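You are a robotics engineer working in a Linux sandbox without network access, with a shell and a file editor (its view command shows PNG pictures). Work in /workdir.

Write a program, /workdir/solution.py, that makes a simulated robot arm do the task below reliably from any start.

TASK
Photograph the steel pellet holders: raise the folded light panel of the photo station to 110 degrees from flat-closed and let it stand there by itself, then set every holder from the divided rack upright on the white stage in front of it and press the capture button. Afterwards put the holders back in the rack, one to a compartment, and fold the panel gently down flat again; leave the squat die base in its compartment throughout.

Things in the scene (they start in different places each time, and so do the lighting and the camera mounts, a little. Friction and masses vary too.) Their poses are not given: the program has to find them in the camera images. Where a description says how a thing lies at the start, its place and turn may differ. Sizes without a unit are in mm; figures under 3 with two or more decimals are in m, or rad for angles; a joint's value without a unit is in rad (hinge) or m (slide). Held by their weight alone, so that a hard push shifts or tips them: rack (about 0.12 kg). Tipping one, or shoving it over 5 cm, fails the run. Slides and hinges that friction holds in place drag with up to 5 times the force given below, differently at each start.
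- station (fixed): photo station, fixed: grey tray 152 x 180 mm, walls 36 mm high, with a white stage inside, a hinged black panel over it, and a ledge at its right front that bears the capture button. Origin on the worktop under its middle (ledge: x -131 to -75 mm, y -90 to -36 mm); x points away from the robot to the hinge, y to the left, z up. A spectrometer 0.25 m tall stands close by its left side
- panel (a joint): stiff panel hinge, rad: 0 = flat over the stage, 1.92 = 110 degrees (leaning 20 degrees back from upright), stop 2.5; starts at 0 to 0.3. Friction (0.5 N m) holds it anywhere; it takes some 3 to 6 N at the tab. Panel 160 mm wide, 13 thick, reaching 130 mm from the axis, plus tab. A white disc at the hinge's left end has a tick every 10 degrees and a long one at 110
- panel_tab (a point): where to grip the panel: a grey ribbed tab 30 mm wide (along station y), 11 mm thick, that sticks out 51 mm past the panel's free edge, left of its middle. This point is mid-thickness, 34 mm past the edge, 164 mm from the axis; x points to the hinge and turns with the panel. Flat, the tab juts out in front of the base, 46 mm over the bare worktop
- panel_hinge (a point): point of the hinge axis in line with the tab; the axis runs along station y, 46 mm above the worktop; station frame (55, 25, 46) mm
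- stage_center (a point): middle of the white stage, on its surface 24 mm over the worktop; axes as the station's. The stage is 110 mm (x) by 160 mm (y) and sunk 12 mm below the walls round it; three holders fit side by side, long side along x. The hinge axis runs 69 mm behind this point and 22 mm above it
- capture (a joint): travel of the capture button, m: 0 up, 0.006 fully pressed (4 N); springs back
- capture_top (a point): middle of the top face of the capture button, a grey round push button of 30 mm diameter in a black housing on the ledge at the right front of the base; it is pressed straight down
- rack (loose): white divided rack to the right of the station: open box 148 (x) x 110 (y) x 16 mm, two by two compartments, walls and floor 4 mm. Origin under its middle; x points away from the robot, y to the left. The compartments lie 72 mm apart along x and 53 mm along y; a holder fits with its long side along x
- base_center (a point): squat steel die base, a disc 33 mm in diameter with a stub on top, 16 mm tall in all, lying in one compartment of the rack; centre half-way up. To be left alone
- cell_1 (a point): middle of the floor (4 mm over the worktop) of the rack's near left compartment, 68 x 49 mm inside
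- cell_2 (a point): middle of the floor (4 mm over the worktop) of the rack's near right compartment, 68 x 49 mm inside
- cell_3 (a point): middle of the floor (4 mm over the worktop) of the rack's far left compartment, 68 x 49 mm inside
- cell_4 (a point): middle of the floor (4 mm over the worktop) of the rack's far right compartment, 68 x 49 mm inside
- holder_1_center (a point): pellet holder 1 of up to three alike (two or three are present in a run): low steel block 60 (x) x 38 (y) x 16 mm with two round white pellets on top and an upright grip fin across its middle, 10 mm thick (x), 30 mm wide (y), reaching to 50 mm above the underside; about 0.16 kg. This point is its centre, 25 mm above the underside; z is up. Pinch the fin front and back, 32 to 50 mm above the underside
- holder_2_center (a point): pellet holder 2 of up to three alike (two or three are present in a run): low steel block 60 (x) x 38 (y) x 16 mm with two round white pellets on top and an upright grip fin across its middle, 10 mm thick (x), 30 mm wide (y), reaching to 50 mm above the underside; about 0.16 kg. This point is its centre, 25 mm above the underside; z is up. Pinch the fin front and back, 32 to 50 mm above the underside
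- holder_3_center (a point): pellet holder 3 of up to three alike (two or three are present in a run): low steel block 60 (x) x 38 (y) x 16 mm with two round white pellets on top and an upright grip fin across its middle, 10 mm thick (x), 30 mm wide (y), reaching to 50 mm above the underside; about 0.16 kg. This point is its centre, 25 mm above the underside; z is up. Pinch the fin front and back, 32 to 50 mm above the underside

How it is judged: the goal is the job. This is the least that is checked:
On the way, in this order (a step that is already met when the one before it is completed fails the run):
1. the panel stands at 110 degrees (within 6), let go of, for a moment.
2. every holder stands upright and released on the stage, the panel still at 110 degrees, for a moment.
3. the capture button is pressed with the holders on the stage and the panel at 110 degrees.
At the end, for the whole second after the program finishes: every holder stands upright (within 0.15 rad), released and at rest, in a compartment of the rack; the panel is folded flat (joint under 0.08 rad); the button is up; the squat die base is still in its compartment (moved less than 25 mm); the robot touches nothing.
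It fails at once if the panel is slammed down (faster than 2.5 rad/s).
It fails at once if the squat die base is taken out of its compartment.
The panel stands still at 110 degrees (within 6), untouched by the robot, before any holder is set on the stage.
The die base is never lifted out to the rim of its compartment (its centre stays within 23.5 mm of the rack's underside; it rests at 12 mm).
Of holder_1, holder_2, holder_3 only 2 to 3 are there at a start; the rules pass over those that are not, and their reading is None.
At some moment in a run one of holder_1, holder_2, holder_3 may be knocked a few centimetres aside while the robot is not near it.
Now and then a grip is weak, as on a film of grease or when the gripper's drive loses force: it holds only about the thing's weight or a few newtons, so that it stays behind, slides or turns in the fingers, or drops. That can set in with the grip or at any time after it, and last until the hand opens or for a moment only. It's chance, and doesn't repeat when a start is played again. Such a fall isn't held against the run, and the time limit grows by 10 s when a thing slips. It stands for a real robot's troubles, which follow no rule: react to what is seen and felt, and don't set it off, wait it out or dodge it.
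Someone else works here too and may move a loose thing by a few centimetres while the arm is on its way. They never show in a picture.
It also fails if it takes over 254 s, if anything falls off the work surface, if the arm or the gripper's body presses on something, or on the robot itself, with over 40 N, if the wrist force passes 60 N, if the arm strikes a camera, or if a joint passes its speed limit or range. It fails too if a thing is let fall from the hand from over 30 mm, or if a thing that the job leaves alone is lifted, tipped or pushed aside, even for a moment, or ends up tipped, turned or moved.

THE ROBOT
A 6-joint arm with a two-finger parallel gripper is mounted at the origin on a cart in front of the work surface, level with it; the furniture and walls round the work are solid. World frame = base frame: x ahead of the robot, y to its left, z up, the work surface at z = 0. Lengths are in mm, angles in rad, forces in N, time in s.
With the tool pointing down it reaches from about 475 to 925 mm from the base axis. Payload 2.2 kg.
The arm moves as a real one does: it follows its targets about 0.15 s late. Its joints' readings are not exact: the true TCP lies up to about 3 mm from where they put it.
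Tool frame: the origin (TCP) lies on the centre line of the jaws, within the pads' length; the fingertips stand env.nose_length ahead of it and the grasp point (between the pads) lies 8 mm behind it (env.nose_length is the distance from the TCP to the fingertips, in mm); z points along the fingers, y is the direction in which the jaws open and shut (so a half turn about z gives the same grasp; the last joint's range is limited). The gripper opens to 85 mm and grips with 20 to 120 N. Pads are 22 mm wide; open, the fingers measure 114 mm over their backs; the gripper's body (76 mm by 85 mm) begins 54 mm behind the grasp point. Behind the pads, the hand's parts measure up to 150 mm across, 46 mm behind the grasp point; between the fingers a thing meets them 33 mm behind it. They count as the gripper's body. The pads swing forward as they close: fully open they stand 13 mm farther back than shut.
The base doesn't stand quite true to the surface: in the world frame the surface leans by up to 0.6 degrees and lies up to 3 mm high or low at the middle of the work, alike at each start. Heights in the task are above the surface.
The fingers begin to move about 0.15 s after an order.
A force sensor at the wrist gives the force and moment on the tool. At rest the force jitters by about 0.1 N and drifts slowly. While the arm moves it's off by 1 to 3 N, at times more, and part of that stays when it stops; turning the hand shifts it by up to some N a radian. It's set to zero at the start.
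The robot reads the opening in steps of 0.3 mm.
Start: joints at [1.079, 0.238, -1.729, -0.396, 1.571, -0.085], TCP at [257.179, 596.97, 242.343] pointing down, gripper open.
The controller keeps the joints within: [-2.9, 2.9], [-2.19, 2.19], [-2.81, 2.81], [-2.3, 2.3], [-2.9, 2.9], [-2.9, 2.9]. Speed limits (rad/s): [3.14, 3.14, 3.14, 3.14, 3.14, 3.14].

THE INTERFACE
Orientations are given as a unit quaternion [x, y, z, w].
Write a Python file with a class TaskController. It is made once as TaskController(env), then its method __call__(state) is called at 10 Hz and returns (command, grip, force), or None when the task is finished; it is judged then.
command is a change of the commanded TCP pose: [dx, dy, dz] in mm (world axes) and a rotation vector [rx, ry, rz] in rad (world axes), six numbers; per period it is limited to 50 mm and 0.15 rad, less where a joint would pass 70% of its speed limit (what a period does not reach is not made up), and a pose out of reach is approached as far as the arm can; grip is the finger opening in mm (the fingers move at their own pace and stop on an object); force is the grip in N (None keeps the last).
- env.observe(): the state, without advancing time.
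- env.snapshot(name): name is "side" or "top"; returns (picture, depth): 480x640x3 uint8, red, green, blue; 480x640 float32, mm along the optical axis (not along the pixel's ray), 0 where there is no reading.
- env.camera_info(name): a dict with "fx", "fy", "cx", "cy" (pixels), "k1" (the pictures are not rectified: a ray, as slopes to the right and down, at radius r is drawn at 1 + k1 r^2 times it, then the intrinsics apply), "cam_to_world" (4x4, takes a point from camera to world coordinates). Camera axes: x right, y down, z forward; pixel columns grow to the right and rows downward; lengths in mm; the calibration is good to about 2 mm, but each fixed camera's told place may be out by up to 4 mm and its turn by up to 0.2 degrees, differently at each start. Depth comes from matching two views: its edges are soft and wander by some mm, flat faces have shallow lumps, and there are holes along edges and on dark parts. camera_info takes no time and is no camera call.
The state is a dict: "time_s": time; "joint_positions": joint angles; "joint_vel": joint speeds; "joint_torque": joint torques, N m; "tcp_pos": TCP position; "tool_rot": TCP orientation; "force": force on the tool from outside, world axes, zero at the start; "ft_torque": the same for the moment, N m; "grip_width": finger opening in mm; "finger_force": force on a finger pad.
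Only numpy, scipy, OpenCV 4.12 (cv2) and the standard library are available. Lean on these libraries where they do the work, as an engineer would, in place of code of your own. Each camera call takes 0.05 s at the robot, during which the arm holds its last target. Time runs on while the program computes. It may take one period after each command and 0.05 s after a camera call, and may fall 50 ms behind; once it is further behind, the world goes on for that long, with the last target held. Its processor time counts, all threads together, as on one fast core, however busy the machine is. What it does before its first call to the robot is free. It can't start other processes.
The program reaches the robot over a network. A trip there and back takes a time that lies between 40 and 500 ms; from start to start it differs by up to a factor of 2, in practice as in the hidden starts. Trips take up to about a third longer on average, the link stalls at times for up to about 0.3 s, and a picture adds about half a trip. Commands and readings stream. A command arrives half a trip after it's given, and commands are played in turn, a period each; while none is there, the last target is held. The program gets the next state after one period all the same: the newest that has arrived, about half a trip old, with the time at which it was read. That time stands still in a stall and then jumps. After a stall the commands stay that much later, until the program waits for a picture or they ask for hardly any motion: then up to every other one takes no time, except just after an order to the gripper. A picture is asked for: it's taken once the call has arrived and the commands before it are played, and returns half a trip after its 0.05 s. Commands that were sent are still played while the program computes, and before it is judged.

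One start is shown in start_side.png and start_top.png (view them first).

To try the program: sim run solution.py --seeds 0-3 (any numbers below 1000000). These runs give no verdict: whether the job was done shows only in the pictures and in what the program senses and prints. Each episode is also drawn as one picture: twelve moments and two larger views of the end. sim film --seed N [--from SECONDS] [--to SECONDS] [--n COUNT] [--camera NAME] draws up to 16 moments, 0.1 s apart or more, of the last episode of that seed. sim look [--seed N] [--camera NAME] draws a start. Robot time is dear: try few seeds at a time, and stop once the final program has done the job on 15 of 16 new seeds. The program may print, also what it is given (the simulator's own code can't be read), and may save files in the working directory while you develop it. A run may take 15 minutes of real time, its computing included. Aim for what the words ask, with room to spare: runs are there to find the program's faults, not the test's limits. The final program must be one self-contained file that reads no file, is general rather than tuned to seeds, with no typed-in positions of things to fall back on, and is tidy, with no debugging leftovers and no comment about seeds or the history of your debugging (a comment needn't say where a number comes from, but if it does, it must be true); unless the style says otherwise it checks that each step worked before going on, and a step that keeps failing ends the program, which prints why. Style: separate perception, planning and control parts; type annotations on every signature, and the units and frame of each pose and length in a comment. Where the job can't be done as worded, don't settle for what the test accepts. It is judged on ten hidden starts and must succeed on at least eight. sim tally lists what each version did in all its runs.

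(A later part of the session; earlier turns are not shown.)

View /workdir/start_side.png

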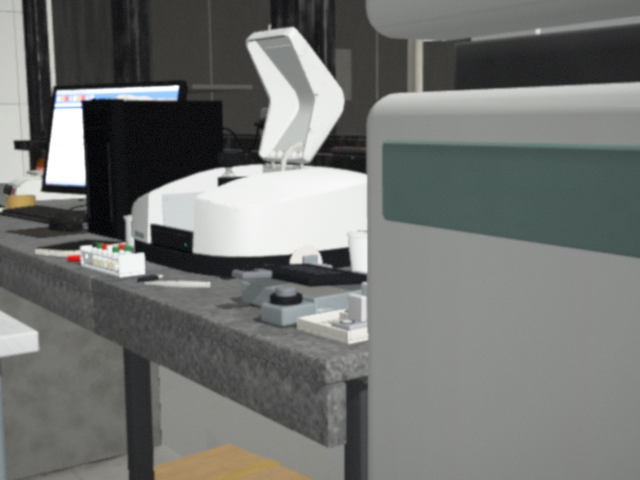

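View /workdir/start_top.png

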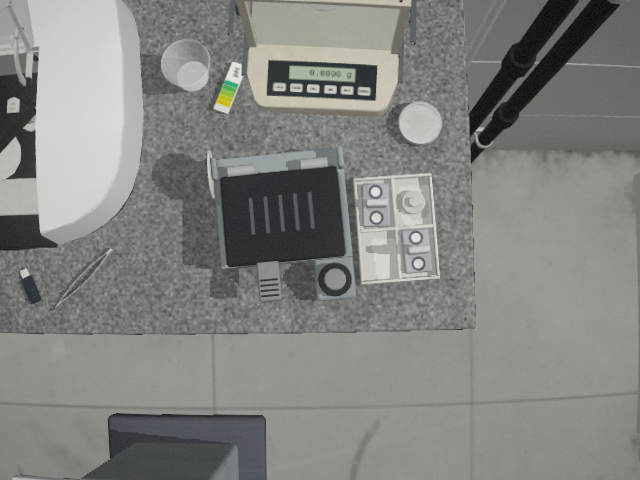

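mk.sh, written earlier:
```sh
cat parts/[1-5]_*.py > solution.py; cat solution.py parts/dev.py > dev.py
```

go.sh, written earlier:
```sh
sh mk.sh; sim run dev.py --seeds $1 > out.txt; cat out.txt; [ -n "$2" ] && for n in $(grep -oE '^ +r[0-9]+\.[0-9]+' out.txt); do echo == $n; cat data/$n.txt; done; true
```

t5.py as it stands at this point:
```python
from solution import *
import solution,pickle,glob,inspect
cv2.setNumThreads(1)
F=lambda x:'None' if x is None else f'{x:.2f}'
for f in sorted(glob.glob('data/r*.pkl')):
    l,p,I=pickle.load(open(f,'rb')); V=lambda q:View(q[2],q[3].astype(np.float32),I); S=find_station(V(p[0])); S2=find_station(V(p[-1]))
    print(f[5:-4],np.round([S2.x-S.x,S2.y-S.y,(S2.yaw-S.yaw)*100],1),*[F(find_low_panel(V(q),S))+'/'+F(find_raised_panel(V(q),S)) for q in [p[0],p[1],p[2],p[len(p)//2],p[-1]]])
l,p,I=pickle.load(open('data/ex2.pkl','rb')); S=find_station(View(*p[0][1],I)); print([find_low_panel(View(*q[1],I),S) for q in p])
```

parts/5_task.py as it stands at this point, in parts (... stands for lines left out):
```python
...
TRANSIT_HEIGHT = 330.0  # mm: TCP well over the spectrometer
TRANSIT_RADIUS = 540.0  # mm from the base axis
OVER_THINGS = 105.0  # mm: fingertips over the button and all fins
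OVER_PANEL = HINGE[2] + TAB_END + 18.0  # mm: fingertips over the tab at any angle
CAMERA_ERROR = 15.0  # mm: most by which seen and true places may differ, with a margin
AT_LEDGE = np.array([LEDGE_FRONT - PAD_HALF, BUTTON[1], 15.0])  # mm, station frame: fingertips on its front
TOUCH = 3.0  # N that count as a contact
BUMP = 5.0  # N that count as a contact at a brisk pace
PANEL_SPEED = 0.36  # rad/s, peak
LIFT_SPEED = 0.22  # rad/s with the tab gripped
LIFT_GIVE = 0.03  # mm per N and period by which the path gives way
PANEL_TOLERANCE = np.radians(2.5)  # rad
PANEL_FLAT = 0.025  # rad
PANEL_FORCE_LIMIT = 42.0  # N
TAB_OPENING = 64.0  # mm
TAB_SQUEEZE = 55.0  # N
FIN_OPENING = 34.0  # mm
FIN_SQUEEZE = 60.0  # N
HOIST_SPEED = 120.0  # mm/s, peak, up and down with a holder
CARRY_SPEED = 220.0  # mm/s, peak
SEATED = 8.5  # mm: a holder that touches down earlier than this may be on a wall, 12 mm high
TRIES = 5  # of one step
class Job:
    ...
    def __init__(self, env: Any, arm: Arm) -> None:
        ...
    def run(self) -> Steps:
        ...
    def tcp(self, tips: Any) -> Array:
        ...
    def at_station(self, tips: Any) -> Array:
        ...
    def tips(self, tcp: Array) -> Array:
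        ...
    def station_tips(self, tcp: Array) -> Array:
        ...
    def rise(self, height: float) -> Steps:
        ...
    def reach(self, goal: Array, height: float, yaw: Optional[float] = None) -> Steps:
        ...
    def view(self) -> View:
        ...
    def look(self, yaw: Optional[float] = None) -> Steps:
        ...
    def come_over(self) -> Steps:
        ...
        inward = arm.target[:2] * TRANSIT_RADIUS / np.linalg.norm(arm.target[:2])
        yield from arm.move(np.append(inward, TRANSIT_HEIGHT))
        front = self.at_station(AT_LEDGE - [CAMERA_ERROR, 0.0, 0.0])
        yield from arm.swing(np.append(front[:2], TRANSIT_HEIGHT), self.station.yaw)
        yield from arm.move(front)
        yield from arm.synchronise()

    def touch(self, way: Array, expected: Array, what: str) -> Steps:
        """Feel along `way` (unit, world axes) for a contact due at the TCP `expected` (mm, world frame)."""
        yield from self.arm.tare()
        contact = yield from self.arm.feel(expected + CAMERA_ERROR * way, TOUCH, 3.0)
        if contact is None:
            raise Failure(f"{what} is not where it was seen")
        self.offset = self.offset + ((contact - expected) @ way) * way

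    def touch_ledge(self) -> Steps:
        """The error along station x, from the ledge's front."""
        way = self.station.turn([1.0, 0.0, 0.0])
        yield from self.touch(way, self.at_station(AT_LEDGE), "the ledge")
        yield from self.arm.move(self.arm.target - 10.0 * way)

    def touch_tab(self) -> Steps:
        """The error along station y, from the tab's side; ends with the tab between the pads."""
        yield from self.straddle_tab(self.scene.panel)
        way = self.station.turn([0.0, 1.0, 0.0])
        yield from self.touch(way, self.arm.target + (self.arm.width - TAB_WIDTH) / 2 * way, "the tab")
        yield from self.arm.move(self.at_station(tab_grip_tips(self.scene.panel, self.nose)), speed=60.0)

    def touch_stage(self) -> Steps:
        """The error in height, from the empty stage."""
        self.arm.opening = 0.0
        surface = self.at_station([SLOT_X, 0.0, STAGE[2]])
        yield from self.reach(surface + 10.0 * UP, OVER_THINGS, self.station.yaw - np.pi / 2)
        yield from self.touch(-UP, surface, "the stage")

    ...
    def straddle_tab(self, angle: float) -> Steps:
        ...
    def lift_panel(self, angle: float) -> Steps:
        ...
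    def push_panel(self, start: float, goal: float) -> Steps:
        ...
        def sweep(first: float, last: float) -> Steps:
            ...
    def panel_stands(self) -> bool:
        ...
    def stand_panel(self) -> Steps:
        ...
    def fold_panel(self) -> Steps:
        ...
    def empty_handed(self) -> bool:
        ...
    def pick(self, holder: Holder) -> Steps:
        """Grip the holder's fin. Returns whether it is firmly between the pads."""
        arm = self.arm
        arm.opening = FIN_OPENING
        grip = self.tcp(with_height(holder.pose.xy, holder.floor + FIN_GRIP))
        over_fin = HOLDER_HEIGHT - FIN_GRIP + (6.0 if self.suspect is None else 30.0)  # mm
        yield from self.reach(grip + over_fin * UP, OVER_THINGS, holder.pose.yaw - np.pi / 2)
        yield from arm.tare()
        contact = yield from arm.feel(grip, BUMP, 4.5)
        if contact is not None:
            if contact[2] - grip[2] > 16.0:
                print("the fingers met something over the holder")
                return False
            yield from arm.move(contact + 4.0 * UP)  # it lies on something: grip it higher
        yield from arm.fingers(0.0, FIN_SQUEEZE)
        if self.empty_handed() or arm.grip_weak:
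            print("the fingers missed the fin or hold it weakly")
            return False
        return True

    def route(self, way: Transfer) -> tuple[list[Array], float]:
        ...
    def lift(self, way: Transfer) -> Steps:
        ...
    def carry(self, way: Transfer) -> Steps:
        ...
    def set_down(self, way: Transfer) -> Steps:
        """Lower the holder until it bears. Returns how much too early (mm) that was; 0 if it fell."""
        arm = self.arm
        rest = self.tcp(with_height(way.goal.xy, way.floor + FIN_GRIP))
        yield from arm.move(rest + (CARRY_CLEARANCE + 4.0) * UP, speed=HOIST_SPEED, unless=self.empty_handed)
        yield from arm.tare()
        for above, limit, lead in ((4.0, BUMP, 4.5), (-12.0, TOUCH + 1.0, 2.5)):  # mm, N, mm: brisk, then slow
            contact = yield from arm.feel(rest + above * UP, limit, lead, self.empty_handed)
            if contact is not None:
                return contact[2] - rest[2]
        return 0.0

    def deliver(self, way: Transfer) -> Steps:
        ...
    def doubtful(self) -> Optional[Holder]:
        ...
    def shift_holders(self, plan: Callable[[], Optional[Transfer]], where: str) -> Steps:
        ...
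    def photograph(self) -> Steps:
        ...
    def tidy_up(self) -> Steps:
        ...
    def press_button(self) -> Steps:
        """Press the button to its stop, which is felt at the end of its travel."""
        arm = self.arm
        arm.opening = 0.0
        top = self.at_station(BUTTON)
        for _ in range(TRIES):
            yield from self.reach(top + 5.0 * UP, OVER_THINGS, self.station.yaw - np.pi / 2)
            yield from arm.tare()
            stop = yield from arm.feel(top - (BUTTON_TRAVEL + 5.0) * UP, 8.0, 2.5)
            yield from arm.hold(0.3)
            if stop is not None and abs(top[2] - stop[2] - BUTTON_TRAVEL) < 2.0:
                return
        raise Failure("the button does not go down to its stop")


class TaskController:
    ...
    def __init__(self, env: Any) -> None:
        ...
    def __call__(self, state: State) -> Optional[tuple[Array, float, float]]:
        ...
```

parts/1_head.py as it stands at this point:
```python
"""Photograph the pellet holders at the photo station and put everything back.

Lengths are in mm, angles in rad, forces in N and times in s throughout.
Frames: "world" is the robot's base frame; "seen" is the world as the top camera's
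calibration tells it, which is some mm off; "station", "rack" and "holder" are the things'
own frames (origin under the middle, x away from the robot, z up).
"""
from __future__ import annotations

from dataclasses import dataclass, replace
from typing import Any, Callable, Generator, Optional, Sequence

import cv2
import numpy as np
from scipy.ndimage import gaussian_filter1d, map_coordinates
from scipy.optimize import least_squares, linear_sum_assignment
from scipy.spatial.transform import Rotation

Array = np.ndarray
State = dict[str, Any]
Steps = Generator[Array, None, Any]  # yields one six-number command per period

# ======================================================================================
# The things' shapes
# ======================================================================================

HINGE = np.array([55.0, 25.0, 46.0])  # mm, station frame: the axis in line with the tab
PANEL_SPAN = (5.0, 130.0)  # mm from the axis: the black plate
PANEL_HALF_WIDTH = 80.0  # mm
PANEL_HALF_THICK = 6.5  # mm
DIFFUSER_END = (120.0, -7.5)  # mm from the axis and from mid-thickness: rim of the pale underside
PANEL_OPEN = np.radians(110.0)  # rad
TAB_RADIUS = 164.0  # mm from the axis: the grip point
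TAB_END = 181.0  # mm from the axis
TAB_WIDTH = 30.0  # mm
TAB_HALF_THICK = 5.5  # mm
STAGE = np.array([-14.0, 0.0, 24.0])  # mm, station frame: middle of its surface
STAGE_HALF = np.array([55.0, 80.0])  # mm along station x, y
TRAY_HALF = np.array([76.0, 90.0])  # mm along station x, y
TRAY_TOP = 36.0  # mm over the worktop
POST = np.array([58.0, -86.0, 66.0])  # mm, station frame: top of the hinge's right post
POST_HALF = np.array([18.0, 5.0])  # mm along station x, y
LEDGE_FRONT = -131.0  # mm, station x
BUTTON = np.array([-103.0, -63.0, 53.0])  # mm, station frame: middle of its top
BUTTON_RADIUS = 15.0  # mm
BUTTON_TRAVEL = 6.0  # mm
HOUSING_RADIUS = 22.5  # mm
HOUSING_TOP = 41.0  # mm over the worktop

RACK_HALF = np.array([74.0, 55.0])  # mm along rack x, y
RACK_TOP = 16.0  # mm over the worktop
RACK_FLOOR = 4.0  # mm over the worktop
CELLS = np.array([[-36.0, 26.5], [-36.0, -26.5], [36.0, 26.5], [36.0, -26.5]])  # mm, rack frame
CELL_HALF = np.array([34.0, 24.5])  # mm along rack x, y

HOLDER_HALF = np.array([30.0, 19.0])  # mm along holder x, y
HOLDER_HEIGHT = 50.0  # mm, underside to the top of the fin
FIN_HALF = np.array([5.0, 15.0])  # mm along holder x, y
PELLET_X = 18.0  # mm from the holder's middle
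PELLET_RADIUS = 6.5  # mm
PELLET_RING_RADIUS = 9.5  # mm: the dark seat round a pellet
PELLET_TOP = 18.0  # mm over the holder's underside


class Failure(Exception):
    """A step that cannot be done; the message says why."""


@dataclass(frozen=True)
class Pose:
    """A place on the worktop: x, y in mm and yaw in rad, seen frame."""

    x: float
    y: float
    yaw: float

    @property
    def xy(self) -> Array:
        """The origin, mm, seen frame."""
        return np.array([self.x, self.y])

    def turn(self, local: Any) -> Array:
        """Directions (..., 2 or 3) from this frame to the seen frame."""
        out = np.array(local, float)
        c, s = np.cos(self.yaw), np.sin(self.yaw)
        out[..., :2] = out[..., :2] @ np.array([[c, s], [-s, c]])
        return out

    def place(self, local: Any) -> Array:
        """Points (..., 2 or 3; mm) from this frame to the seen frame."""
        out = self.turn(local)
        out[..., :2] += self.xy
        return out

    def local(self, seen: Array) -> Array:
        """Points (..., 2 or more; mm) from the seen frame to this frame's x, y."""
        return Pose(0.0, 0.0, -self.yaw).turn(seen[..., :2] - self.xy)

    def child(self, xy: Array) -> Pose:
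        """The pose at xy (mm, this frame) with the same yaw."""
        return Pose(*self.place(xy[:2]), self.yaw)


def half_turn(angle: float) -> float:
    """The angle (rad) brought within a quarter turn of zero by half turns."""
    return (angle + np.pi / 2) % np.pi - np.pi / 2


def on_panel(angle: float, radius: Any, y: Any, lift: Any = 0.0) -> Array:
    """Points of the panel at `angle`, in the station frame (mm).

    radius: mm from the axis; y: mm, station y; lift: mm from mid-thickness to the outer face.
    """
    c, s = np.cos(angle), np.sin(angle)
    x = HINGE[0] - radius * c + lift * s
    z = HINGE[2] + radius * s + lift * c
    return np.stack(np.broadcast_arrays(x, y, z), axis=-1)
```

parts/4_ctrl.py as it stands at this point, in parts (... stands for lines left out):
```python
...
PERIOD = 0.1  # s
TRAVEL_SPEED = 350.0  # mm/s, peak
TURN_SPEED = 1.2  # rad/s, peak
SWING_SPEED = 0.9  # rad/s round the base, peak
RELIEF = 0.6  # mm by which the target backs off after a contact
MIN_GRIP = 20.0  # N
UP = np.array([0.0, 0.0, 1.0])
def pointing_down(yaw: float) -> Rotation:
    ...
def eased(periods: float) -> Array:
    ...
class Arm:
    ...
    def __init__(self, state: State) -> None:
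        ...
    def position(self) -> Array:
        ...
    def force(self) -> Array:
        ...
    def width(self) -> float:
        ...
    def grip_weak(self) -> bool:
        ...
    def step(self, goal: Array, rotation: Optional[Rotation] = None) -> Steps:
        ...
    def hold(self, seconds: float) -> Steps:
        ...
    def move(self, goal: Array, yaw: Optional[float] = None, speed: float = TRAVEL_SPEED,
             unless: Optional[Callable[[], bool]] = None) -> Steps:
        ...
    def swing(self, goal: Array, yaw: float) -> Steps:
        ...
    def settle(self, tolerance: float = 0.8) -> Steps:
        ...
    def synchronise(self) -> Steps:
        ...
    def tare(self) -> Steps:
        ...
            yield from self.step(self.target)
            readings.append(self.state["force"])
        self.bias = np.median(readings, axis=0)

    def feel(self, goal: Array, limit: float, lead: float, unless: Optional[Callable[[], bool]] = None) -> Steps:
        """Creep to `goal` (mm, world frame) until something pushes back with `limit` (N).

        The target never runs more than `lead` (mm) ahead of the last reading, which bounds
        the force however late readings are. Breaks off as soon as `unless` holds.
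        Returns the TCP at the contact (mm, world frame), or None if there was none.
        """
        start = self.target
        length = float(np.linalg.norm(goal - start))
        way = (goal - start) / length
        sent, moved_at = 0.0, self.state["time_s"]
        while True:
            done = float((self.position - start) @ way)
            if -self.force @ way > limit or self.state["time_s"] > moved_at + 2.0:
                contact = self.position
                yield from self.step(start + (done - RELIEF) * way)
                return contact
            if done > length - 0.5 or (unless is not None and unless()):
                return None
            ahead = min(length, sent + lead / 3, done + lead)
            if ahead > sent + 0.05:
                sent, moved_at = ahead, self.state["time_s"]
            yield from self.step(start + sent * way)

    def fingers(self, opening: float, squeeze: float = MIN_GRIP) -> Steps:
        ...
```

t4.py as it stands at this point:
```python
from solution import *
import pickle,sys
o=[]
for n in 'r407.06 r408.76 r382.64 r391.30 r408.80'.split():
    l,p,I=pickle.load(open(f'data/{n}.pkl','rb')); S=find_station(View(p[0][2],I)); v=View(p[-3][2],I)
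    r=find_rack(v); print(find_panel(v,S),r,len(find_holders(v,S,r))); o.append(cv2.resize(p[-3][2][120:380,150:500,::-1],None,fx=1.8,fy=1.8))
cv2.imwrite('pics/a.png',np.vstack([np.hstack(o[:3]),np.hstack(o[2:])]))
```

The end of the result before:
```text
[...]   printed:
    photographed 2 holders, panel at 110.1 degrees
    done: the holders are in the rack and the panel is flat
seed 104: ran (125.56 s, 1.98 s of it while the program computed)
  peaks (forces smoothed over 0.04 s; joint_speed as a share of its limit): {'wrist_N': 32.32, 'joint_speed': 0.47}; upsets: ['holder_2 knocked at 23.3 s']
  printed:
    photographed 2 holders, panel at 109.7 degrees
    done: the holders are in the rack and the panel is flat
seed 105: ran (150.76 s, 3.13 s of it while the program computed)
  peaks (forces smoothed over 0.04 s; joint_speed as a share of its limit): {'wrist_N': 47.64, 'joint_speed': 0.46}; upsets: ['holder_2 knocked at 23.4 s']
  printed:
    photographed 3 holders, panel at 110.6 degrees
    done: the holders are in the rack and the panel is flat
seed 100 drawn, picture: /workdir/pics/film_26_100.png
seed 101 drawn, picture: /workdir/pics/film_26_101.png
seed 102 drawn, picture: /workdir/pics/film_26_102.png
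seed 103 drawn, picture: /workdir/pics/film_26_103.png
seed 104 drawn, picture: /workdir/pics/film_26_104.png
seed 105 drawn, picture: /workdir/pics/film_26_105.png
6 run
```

```bash
cd /workdir; sh go.sh 105; n=$(grep -oE '^ +r[0-9]+\.[0-9]+' out.txt|tr -d ' '); grep -E 'F(1[5-9]|[2-9][0-9])' data/$n.txt | cut -c1-90; python3 - <<E
import pickle,numpy as np,subprocess
l,p,I=pickle.load(open('data/$n.pkl','rb')); F=np.array([np.linalg.norm(a[2]) for a in l]); t=l[F.argmax()][0]['time_s']; subprocess.run(['python3','lg.py','$n',str(t-1.5),str(t+.8)])
E
```

View /workdir/pics/film_26_105.png

```text
seed 105: ran (152.23 s, 2.48 s of it while the program computed)
  peaks (forces smoothed over 0.04 s; joint_speed as a share of its limit): {'wrist_N': 31.58, 'joint_speed': 0.47}; upsets: ['holder_2 knocked at 23.4 s']
  printed:
    photographed 3 holders, panel at 109.9 degrees
    done: the holders are in the rack and the panel is flat
    r392.23
seed 105 drawn, picture: /workdir/pics/film_27_105.png
1 run
14.4-23.5 lift_panel 0.269 =   F26
39.4-41.0 look  =  panel 109.9 rack (506.0,-431.3,-0.008) c1[-0.6  0.9]0.01 c2[-4.2  2.9]0
84.6-89.5 press_button  =   F32
89.5-90.7 look  =  panel 109.9 rack (506.0,-431.2,-0.008) S[-23.3 -51.9]0.00 S[-23.   -1.3
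88.0 press_button [-0.3 -0.1 -2.5] [ 429.  -325.5   61.1] [-0.3  0.8  1.2] [267. 133. 116.] 0.0 0.0 0.5
88.1 press_button [-0.2 -0.1 -2.5] [ 428.9 -325.5   60.4] [-0.5  0.6  1.2] [280. 153. 110.] 0.0 0.0 0.7
88.2 press_button [-0.2 -0.1 -2.5] [ 429.  -325.5   59.6] [-0.4  1.1  1.8] [306. 186. 116.] 0.0 0.0 0.9
88.3 press_button [-0.2 -0.1 -2.5] [ 429.  -325.5   58.9] [-1.   1.2  2.3] [331. 212. 110.] 0.0 0.0 1.0
88.4 press_button [-0.2 -0.1 -2.5] [ 428.9 -325.5   58.2] [-1.1  1.4  2.2] [355. 241. 103.] 0.0 0.0 1.2
88.5 press_button [-0.2 -0.1 -2.5] [ 428.9 -325.5   57.5] [-1.2  1.8  2.9] [374. 271.  93.] 0.0 0.0 1.4
88.6 press_button [-0.2 -0.1 -2.5] [ 429.  -325.5   56.8] [-1.5  2.   3.2] [415. 301. 105.] 0.0 0.0 1.5
88.7 press_button [-0.2 -0.1 -2.5] [ 429.  -325.5   56.1] [-1.7  1.6  3.5] [436. 326. 102.] 0.0 0.0 1.7
88.8 press_button [-0.2 -0.1 -2.5] [ 428.9 -325.5   55.3] [-1.6  1.9  3.9] [457. 346. 105.] 0.0 0.0 1.9
88.8 press_button [-0.2 -0.1 -2.5] [ 428.9 -325.5   55.2] [-1.6  1.9  3.9] [471. 352.  95.] 0.0 0.0 1.9
88.8 press_button [-0.2 -0.1 -2.5] [ 428.9 -325.5   55.2] [-1.6  1.9  3.9] [471. 352.  95.] 0.0 0.0 1.9
89.1 press_button [-0.5  0.1  0.6] [ 429.2 -325.6   54.9] [-10.4   8.4  17.9] [1728. 2102.   97.] 0.0 0.0 8.9
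89.2 press_button [-0.5  0.   0.6] [ 429.2 -325.6   54.8] [-11.    8.9  18.8] [1848. 2213.   95.] 0.0 0.0 9.4
89.3 press_button [-0.5  0.1  0.7] [ 429.2 -325.7   54.7] [-13.8  11.4  23.7] [2307. 2804.   88.] 0.0 0.0 11.8
89.4 press_button [-0.6  0.1  0.8] [ 429.3 -325.7   54.7] [-14.9  11.9  25.4] [2463. 3004.   87.] 0.0 0.0 12.6
89.5 look [-0.5  0.1  9.7] [ 429.2 -325.6   54.8] [-11.6   9.   19.3] [1888. 2342.   86.] 0.0 0.0 9.6
89.6 look [-0.4 -0.  29.5] [ 429.1 -325.6   54.9] [-6.9  5.6 14.7] [1220. 1416.   87.] 0.0 0.0 7.3
89.7 look [-0.2 -0.1 49.2] [ 428.9 -325.5   55.1] [0.2 0.3 5.1] [156.  -6. 114.] 0.0 0.0 2.6
89.8 look [ 0.8 -1.  54.5] [ 427.9 -324.6   58.9] [ 2.  -1.   1.9] [-108. -276.  121.] 0.0 -0.0 1.0
89.9 look [-5.1 -7.2 43. ] [ 426.6 -323.4   70.4] [ 0.4  0.5 -0.1] [161.   8. 120.] 0.0 0.0 0.0
90.0 look [-24.  -19.   25.1] [ 427.2 -324.1   88.3] [ 1.2  2.3 -0.4] [140.  -4. 115.] 0.0 0.0 0.0
90.1 look [-48.1 -34.8  11.2] [ 427.6 -324.4  102.2] [-0.1  0.2 -0.8] [137. -16. 110.] 0.0 0.0 0.0
```

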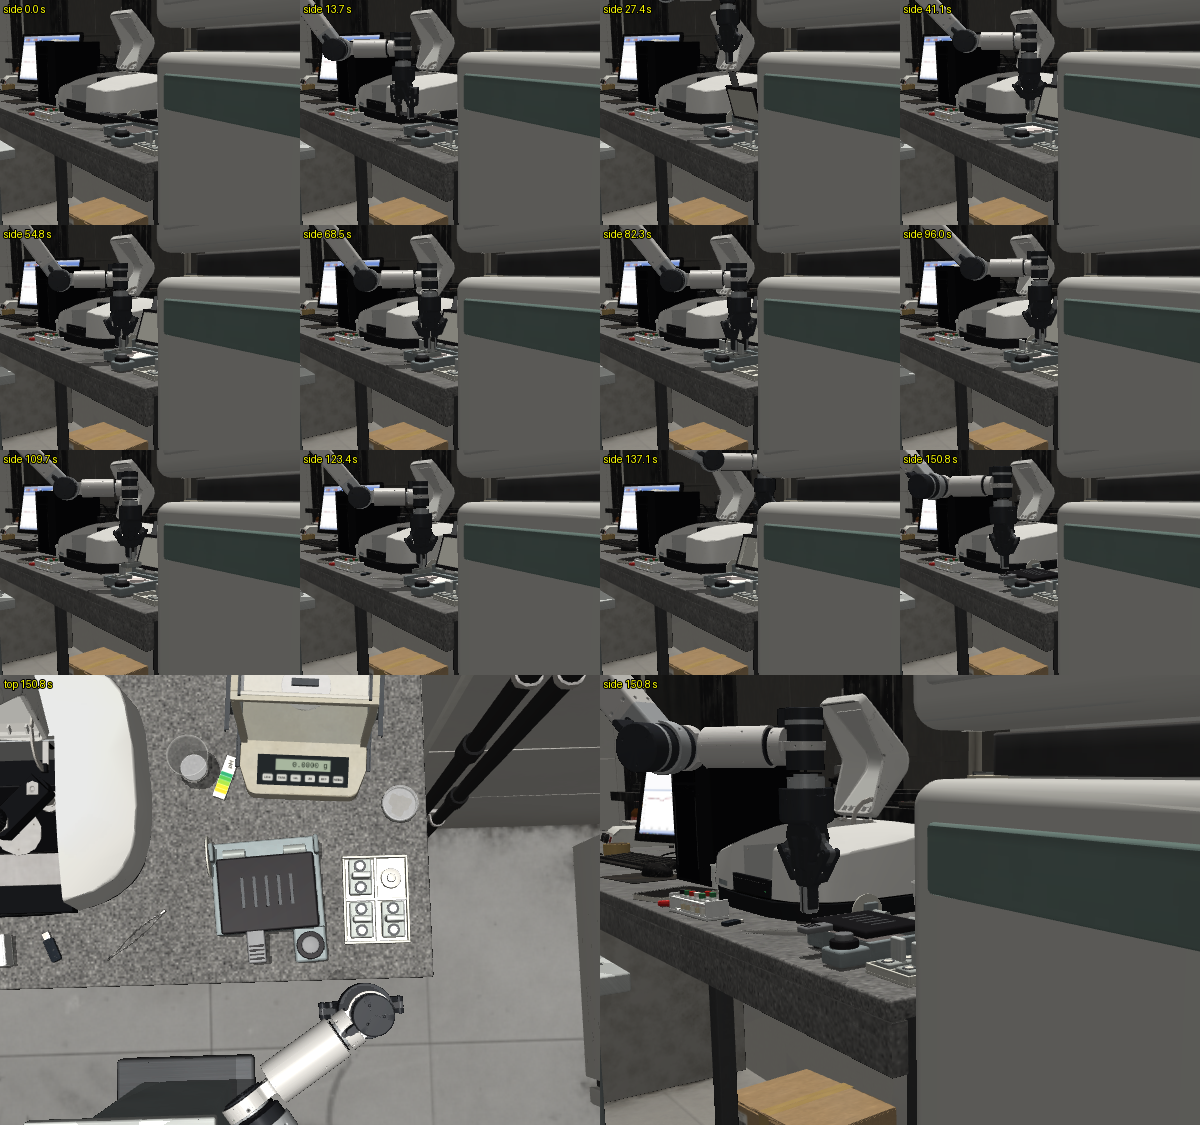

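```bash
cd /workdir; cat > pk.py <<'E'
import pickle,numpy as np,glob,sys
for f in (['data/'+n+'.pkl' for n in sys.argv[1:]] or sorted(glob.glob('data/r*.pkl'))):
    l,p,I=pickle.load(open(f,'rb')); d={}; last='';k=0;prev='';nt=0
    for a in l:
        if a[3]!=prev and a[3]=='touch': nt+=1
        prev=a[3]
        if a[3] not in('','look'): last=a[3]+(str(nt) if a[3]=='touch' else '')
        d[last]=max(d.get(last,0),round(np.linalg.norm(a[2])))
    print(f[5:-4],d)
E
python3 pk.py; python3 - <<'E'
def sub(f,a,b):
    s=open(f).read(); assert a in s,a; open(f,'w').write(s.replace(a,b))
f='parts/5_task.py'
sub(f,"PANEL_SPEED = 0.36","SLOW_LEAD = 1.5  # mm of lead when feeling for a hard contact\nBRISK_LEAD = 3.0  # mm of lead where none is expected\nPANEL_SPEED = 0.36")
sub(f,"CAMERA_ERROR * way, TOUCH, 3.0)","CAMERA_ERROR * way, TOUCH, lead)")
sub(f,"expected: Array, what: str)","expected: Array, lead: float, what: str)")
sub(f,'''        """Feel along `way` (unit, world axes) for a contact due at the TCP `expected` (mm, world frame)."""''','''        """Feel for a contact due at the TCP `expected` (mm, world frame) and learn the offset from it.

        way: unit vector, world axes; lead: mm, as for Arm.feel.
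        """''')
sub(f,'AT_LEDGE), "the ledge")','AT_LEDGE), SIDE_LEAD, "the ledge")')
sub(f,'* way, "the tab")','* way, SIDE_LEAD, "the tab")')
sub(f,'surface, "the stage")','surface, SLOW_LEAD, "the stage")')
sub(f,"surface + 10.0 * UP","surface + 8.0 * UP")
sub(f,"BRISK_LEAD = 3.0","SIDE_LEAD = 2.3  # mm: the same sideways, where the arm is softer\nBRISK_LEAD = 3.0")
sub(f,"arm.feel(grip, BUMP, 4.5)","arm.feel(grip, BUMP, BRISK_LEAD)")
sub(f,"((4.0, BUMP, 4.5), (-12.0, TOUCH + 1.0, 2.5)):  # mm, N, mm: brisk, then slow","((4.0, BUMP, BRISK_LEAD), (-12.0, TOUCH, SLOW_LEAD)):  # mm, N, mm")
sub(f,"(BUTTON_TRAVEL + 5.0) * UP, 8.0, 2.5)","(BUTTON_TRAVEL + 5.0) * UP, BUTTON_FORCE + 2.0, SLOW_LEAD)")
sub(f,"top + 5.0 * UP","top + 4.0 * UP")
sub('parts/1_head.py',"HOUSING_RADIUS =","BUTTON_FORCE = 4.0  # N, fully pressed\nHOUSING_RADIUS =")
sub('parts/4_ctrl.py',"which bounds\n        the force however late readings are.","which keeps\n        the force low although readings are late.")
sub('parts/dev.py',"a=a[2:]","a=a[3:]")
E
sh go.sh 106-107;  python3 pk.py $(grep -oE '^ +r[0-9]+\.[0-9]+' out.txt); n=$(grep -oE '^ +r[0-9]+\.[0-9]+' out.txt|head -1|tr -d ' '); grep -E 'touch|set_down|pick|press' data/$n.txt
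```

```text
r378.96 {'': 4, 'touch1': 18, 'touch2': 14, 'lift_panel': 23, 'push_panel': 10, 'touch3': 30, 'pick': 11, 'lift': 4, 'carry': 9, 'set_down': 12, 'press_button': 26}
r381.53 {'': 8, 'touch1': 17, 'touch2': 13, 'lift_panel': 29, 'push_panel': 9, 'touch3': 27, 'pick': 4, 'lift': 4, 'carry': 6, 'set_down': 11, 'press_button': 29}
r382.64 {'': 9, 'touch1': 18, 'touch2': 13, 'lift_panel': 30, 'push_panel': 8, 'touch3': 34, 'pick': 12, 'lift': 4, 'carry': 4, 'set_down': 12, 'press_button': 27}
r384.56 {'': 4, 'touch1': 14, 'touch2': 12, 'lift_panel': 19, 'push_panel': 11, 'touch3': 26, 'pick': 4, 'lift': 3, 'carry': 10, 'set_down': 5}
r391.30 {'': 6, 'touch1': 18, 'touch2': 17, 'lift_panel': 34, 'push_panel': 11, 'touch3': 25, 'pick': 5, 'lift': 4, 'carry': 4, 'set_down': 12, 'press_button': 33}
r391.59 {'': 4, 'touch1': 19, 'touch2': 13, 'lift_panel': 27, 'push_panel': 10, 'touch3': 33, 'pick': 4, 'carry': 6, 'set_down': 12, 'press_button': 32}
r392.23 {'': 5, 'touch1': 19, 'touch2': 17, 'lift_panel': 26, 'push_panel': 10, 'touch3': 25, 'pick': 4, 'lift': 4, 'carry': 5, 'set_down': 12, 'press_button': 32}
r395.11 {'': 5, 'touch1': 15, 'touch2': 13, 'lift_panel': 19, 'push_panel': 12, 'touch3': 38, 'pick': 5, 'lift': 3, 'carry': 10}
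r406.99 {'': 7, 'touch1': 23, 'touch2': 13, 'lift_panel': 22, 'push_panel': 10, 'touch3': 28, 'pick': 7, 'carry': 4, 'set_down': 12, 'press_button': 26}
r407.06 {'': 4, 'touch1': 16, 'touch2': 16, 'lift_panel': 29, 'push_panel': 11, 'touch3': 26, 'pick': 4, 'lift': 4, 'carry': 5, 'set_down': 11, 'press_button': 29}
r408.76 {'': 6, 'touch1': 21, 'touch2': 14, 'lift_panel': 45, 'push_panel': 12, 'touch3': 29, 'pick': 10, 'lift': 4, 'carry': 7, 'set_down': 12, 'press_button': 30}
r408.80 {'': 5, 'touch1': 20, 'touch2': 12, 'lift_panel': 21, 'push_panel': 10, 'touch3': 32, 'pick': 6, 'lift': 3, 'carry': 6, 'set_down': 13, 'press_button': 31}
seed 106: ran (138.04 s, 1.92 s of it while the program computed)
  peaks (forces smoothed over 0.04 s; joint_speed as a share of its limit): {'wrist_N': 26.79, 'joint_speed': 0.47}; upsets: ['holder_2 knocked at 36.2 s']
  printed:
    photographed 2 holders, panel at 109.2 degrees
    done: the holders are in the rack and the panel is flat
    r373.06
seed 107: ran (141.41 s, 1.93 s of it while the program computed)
  peaks (forces smoothed over 0.04 s; joint_speed as a share of its limit): {'wrist_N': 23.08, 'joint_speed': 0.47}; upsets: ['holder_2 knocked at 41.1 s']
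  printed:
    photographed 2 holders, panel at 109.7 degrees
    done: the holders are in the rack and the panel is flat
    r383.54
seed 106 drawn, picture: /workdir/pics/film_29_106.png
seed 107 drawn, picture: /workdir/pics/film_29_107.png
2 run
r373.06 {'': 5, 'touch1': 17, 'touch2': 13, 'lift_panel': 27, 'push_panel': 10, 'touch3': 17, 'pick': 5, 'lift': 3, 'carry': 7, 'set_down': 9, 'press_button': 18}
r383.54 {'': 4, 'touch1': 15, 'touch2': 14, 'lift_panel': 23, 'push_panel': 11, 'touch3': 20, 'pick': 9, 'lift': 3, 'carry': 7, 'set_down': 8, 'press_button': 18}
7.0-10.2 touch the ledge =  [2.5 0.1 0. ] F11
12.2-16.6 touch the tab =  [2.4 2.1 0. ] F5
40.0-44.2 touch the stage =  [ 2.4  2.1 -3.1] F5
45.9-52.2 pick (442.3,-362.0,-0.013) = True  F3
55.1-61.2 set_down (442.3,-362.0,-0.013)->(511.9,-164.7,0.038) cNone = -1.647  F4 minff 61
63.5-70.5 pick (446.0,-407.8,-0.060) = True  F5
73.4-78.8 set_down (446.0,-407.8,-0.060)->(514.8,-240.7,0.038) cNone = -1.408  F6 minff 62
80.9-86.3 press_button  =   F18
87.5-94.1 pick (516.4,-241.6,0.045) = True  F4
96.8-101.5 set_down (516.4,-241.6,0.045)->(442.3,-411.5,-0.060) c1 = 1.845  F4 minff 61
103.4-110.4 pick (513.5,-165.5,0.043) = True  F3
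113.2-117.8 set_down (513.5,-165.5,0.043)->(445.5,-358.6,-0.060) c0 = 2.004  F6 minff 61
```

```bash
cd /workdir; python3 - <<'E'
def sub(f,a,b):
    s=open(f).read(); assert a in s,a; open(f,'w').write(s.replace(a,b))
f='parts/5_task.py'
sub(f,"((4.0, BUMP, BRISK_LEAD), (-12.0, TOUCH, SLOW_LEAD)):  # mm, N, mm\n            contact = yield from arm.feel(rest + above * UP, limit, lead,","((4.0, BUMP, BRISK_LEAD), (-12.0, TOUCH + 1.0, SLOW_LEAD)):  # mm, N, mm\n            contact = yield from arm.feel(rest + above * UP, limit, lead + HELD_LEAD,")
sub(f,"PANEL_SPEED = 0.36","HELD_LEAD = 1.0  # mm more with a holder in the hand, as the grip yields\nPANEL_SPEED = 0.36")
E
sh mk.sh; awk 'length>120' solution.py; md5sum solution.py; sim run solution.py --seeds 200-207 | tee f1.txt
```

```text
c459a221440dd60da88cb0ed19cc43aa  solution.py
seed 200: ran (169.21 s, 2.39 s of it while the program computed)
  peaks (forces smoothed over 0.04 s; joint_speed as a share of its limit): {'wrist_N': 24.99, 'joint_speed': 0.47}
  printed:
    photographed 3 holders, panel at 109.7 degrees
    done: the holders are in the rack and the panel is flat
seed 201: ran (179.03 s, 2.76 s of it while the program computed)
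  peaks (forces smoothed over 0.04 s; joint_speed as a share of its limit): {'wrist_N': 21.96, 'joint_speed': 0.47}; upsets: ['holder_2 knocked at 10.5 s']
  printed:
    the holder stayed behind
    photographed 3 holders, panel at 109.4 degrees
    done: the holders are in the rack and the panel is flat
seed 202: ran (159.64 s, 2.45 s of it while the program computed)
  peaks (forces smoothed over 0.04 s; joint_speed as a share of its limit): {'wrist_N': 21.22, 'joint_speed': 0.47}; upsets: ['holder_1 knocked at 27.0 s']
  printed:
    photographed 3 holders, panel at 109.9 degrees
    done: the holders are in the rack and the panel is flat
seed 203: ran (134.35 s, 1.72 s of it while the program computed)
  peaks (forces smoothed over 0.04 s; joint_speed as a share of its limit): {'wrist_N': 21.59, 'joint_speed': 0.47}; upsets: ['holder_3 knocked at 11.8 s']
  printed:
    photographed 2 holders, panel at 109.2 degrees
    done: the holders are in the rack and the panel is flat
seed 204: ran (131.97 s, 2.19 s of it while the program computed)
  peaks (forces smoothed over 0.04 s; joint_speed as a share of its limit): {'wrist_N': 22.3, 'joint_speed': 0.47}; upsets: ['holder_1 knocked at 19.1 s']
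  printed:
    photographed 2 holders, panel at 108.7 degrees
    done: the holders are in the rack and the panel is flat
seed 205: ran (133.25 s, 1.91 s of it while the program computed)
  peaks (forces smoothed over 0.04 s; joint_speed as a share of its limit): {'wrist_N': 23.15, 'joint_speed': 0.47}; upsets: ['holder_1 knocked at 11.6 s']
  printed:
    photographed 2 holders, panel at 109.2 degrees
    done: the holders are in the rack and the panel is flat
seed 206: ran (190.21 s, 2.16 s of it while the program computed)
  peaks (forces smoothed over 0.04 s; joint_speed as a share of its limit): {'wrist_N': 22.62, 'joint_speed': 0.46}; upsets: ['holder_2 knocked at 62.1 s']
  printed:
    photographed 3 holders, panel at 109.7 degrees
    the holder stayed behind
    done: the holders are in the rack and the panel is flat
seed 207: ran (137.32 s, 1.97 s of it while the program computed)
  peaks (forces smoothed over 0.04 s; joint_speed as a share of its limit): {'wrist_N': 23.51, 'joint_speed': 0.47}; upsets: ['holder_3 knocked at 36.9 s']
  printed:
    photographed 2 holders, panel at 109.9 degrees
    done: the holders are in the rack and the panel is flat
seed 200 drawn, picture: /workdir/pics/film_37_200.png
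seed 201 drawn, picture: /workdir/pics/film_37_201.png
seed 202 drawn, picture: /workdir/pics/film_37_202.png
seed 203 drawn, picture: /workdir/pics/film_37_203.png
seed 204 drawn, picture: /workdir/pics/film_37_204.png
seed 205 drawn, picture: /workdir/pics/film_37_205.png
seed 206 drawn, picture: /workdir/pics/film_37_206.png
seed 207 drawn, picture: /workdir/pics/film_37_207.png
8 run
```

```bash
cd /workdir; sim run solution.py --seeds 208-215 | tee f2.txt; python3 - <<'E'
import re,cv2,numpy as np
fs=re.findall(r'picture: (\S+)',open('f1.txt').read()+open('f2.txt').read()); o=[]
for f in fs:
    im=cv2.imread(f)[675:][110:330,130:460]; im=cv2.resize(im,None,fx=1.45,fy=1.45,interpolation=cv2.INTER_CUBIC); cv2.putText(im,f[-7:-4],(5,22),0,.8,(0,0,255),2); o.append(im)
cv2.imwrite('pics/a.png',np.vstack([np.hstack(o[i:i+4]) for i in range(0,16,4)]))
E
```

View /workdir/pics/a.png

```text
seed 208: ran (168.03 s, 2.81 s of it while the program computed)
  peaks (forces smoothed over 0.04 s; joint_speed as a share of its limit): {'wrist_N': 27.97, 'joint_speed': 0.47}; upsets: ['holder_1 knocked at 25.1 s']
  printed:
    photographed 3 holders, panel at 109.7 degrees
    done: the holders are in the rack and the panel is flat
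seed 209: ran (131.67 s, 1.84 s of it while the program computed)
  peaks (forces smoothed over 0.04 s; joint_speed as a share of its limit): {'wrist_N': 21.23, 'joint_speed': 0.46}
  printed:
    photographed 2 holders, panel at 109.9 degrees
    done: the holders are in the rack and the panel is flat
seed 210: ran (172.22 s, 2.53 s of it while the program computed)
  peaks (forces smoothed over 0.04 s; joint_speed as a share of its limit): {'wrist_N': 39.14, 'joint_speed': 0.47}; upsets: ['holder_2 knocked at 34.0 s']
  printed:
    photographed 3 holders, panel at 109.4 degrees
    the holder stayed behind
    done: the holders are in the rack and the panel is flat
seed 211: ran (136.25 s, 1.67 s of it while the program computed)
  peaks (forces smoothed over 0.04 s; joint_speed as a share of its limit): {'wrist_N': 21.64, 'joint_speed': 0.46}; upsets: ['holder_3 knocked at 22.5 s']
  printed:
    photographed 2 holders, panel at 109.4 degrees
    done: the holders are in the rack and the panel is flat
seed 212: ran (160.72 s, 1.95 s of it while the program computed)
  peaks (forces smoothed over 0.04 s; joint_speed as a share of its limit): {'wrist_N': 19.6, 'joint_speed': 0.47}
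  printed:
    photographed 3 holders, panel at 109.4 degrees
    done: the holders are in the rack and the panel is flat
seed 213: ran (165.43 s, 2.52 s of it while the program computed)
  peaks (forces smoothed over 0.04 s; joint_speed as a share of its limit): {'wrist_N': 22.02, 'joint_speed': 0.46}
  printed:
    photographed 3 holders, panel at 109.9 degrees
    done: the holders are in the rack and the panel is flat
seed 214: ran (132.78 s, 1.9 s of it while the program computed)
  peaks (forces smoothed over 0.04 s; joint_speed as a share of its limit): {'wrist_N': 19.2, 'joint_speed': 0.47}; upsets: ['holder_3 knocked at 17.5 s']
  printed:
    photographed 2 holders, panel at 109.9 degrees
    done: the holders are in the rack and the panel is flat
seed 215: ran (136.12 s, 1.88 s of it while the program computed)
  peaks (forces smoothed over 0.04 s; joint_speed as a share of its limit): {'wrist_N': 20.88, 'joint_speed': 0.47}; upsets: ['holder_1 knocked at 61.5 s']
  printed:
    photographed 2 holders, panel at 109.9 degrees
    done: the holders are in the rack and the panel is flat
seed 208 drawn, picture: /workdir/pics/film_45_208.png
seed 209 drawn, picture: /workdir/pics/film_45_209.png
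seed 210 drawn, picture: /workdir/pics/film_45_210.png
seed 211 drawn, picture: /workdir/pics/film_45_211.png
seed 212 drawn, picture: /workdir/pics/film_45_212.png
seed 213 drawn, picture: /workdir/pics/film_45_213.png
seed 214 drawn, picture: /workdir/pics/film_45_214.png
seed 215 drawn, picture: /workdir/pics/film_45_215.png
8 run
```

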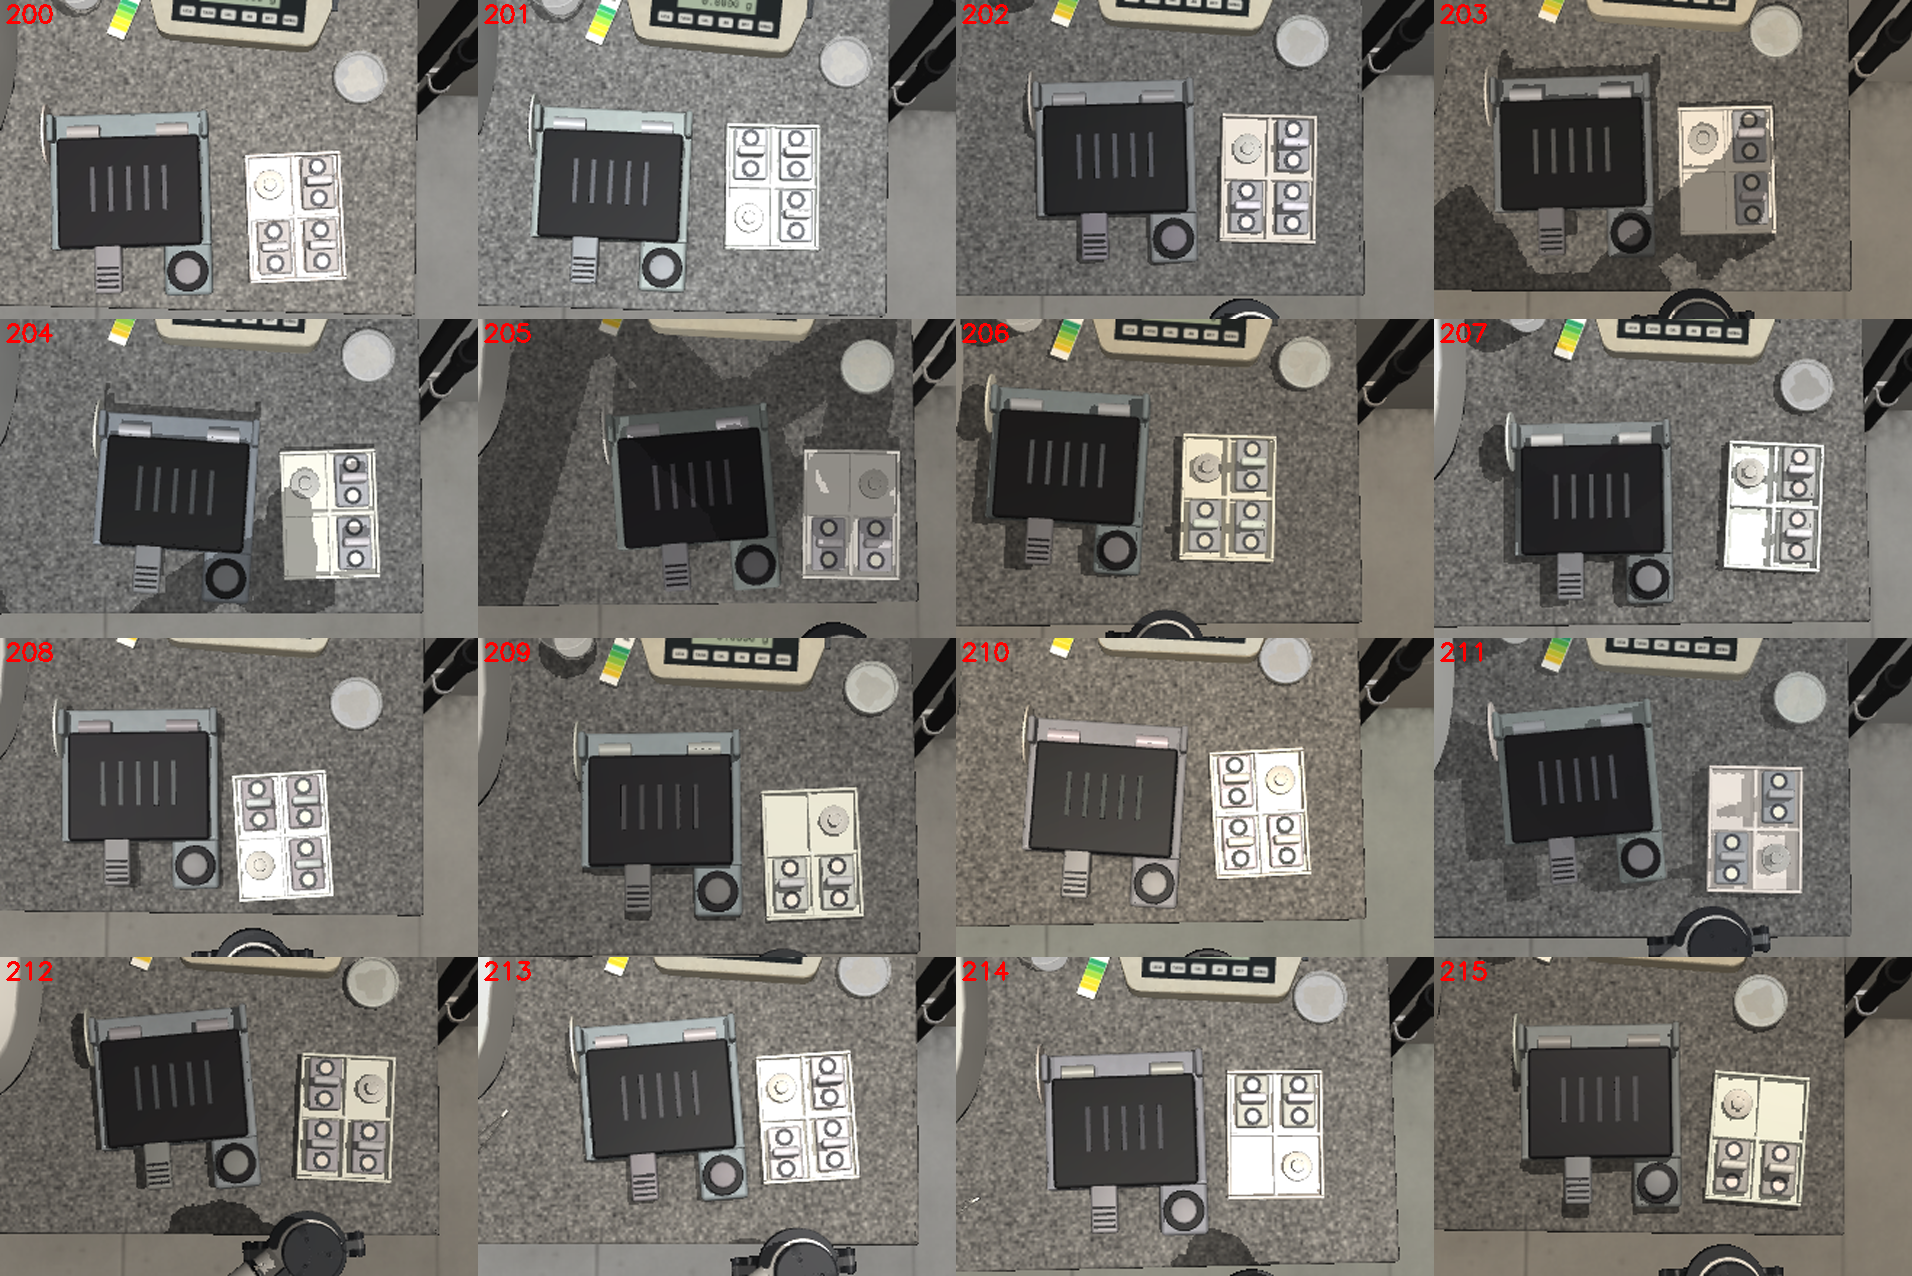

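```bash
cd /workdir; sim tally | tail -30; md5sum solution.py; grep -nE 'pickle|open\(|seed|debug' solution.py; p=$(sim film --seed 212 --from 78 --to 100 --n 12 --camera top | grep -oE '/workdir\S+png'); cp $p pics/a.png
```

View /workdir/pics/a.png

```text
version 1, grab.py: 6 runs, on seeds 0-5; peak wrist force 0 N, highest fall 0 mm, largest shift of a thing to be left alone 0 mm
version 2, ex1.py: 1 runs, on seeds 0; peak wrist force 4 N, highest fall 0 mm, largest shift of a thing to be left alone 0 mm
version 3, ex2.py: 1 runs, on seeds 0; peak wrist force 39 N, highest fall 0 mm, largest shift of a thing to be left alone 3 mm
version 4, dev.py: 1 runs, on seeds 1; peak wrist force 25 N, highest fall 0 mm, largest shift of a thing to be left alone 0 mm
version 5, dev.py: 2 runs, on seeds 1-2; peak wrist force 32 N, highest fall 0 mm, largest shift of a thing to be left alone 3 mm
version 6, dev.py: 6 runs, on seeds 3-8; peak wrist force 44 N, highest fall 1 mm, largest shift of a thing to be left alone 8 mm
version 7, drop.py: 3 runs, on seeds 9-11; peak wrist force 38 N, highest fall 64 mm, largest shift of a thing to be left alone 4 mm
version 8, solution.py: 6 runs, on seeds 100-105; peak wrist force 48 N, highest fall 0 mm, largest shift of a thing to be left alone 2 mm
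version 9, dev.py: 1 runs, on seeds 105; peak wrist force 32 N, highest fall 0 mm, largest shift of a thing to be left alone 1 mm
version 10, dev.py: 2 runs, on seeds 106-107; peak wrist force 27 N, highest fall 0 mm, largest shift of a thing to be left alone 2 mm
version 11, solution.py as it stands: 16 runs, on seeds 200-215; peak wrist force 39 N, highest fall 0 mm, largest shift of a thing to be left alone 5 mm
c459a221440dd60da88cb0ed19cc43aa  solution.py
```

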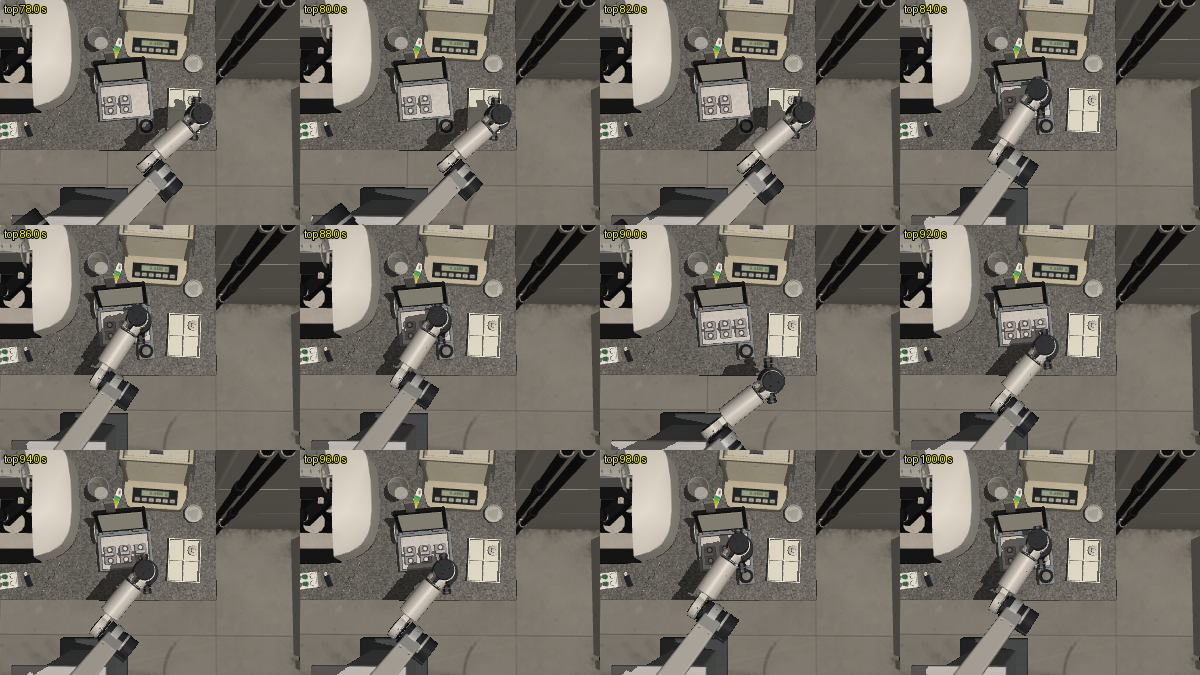

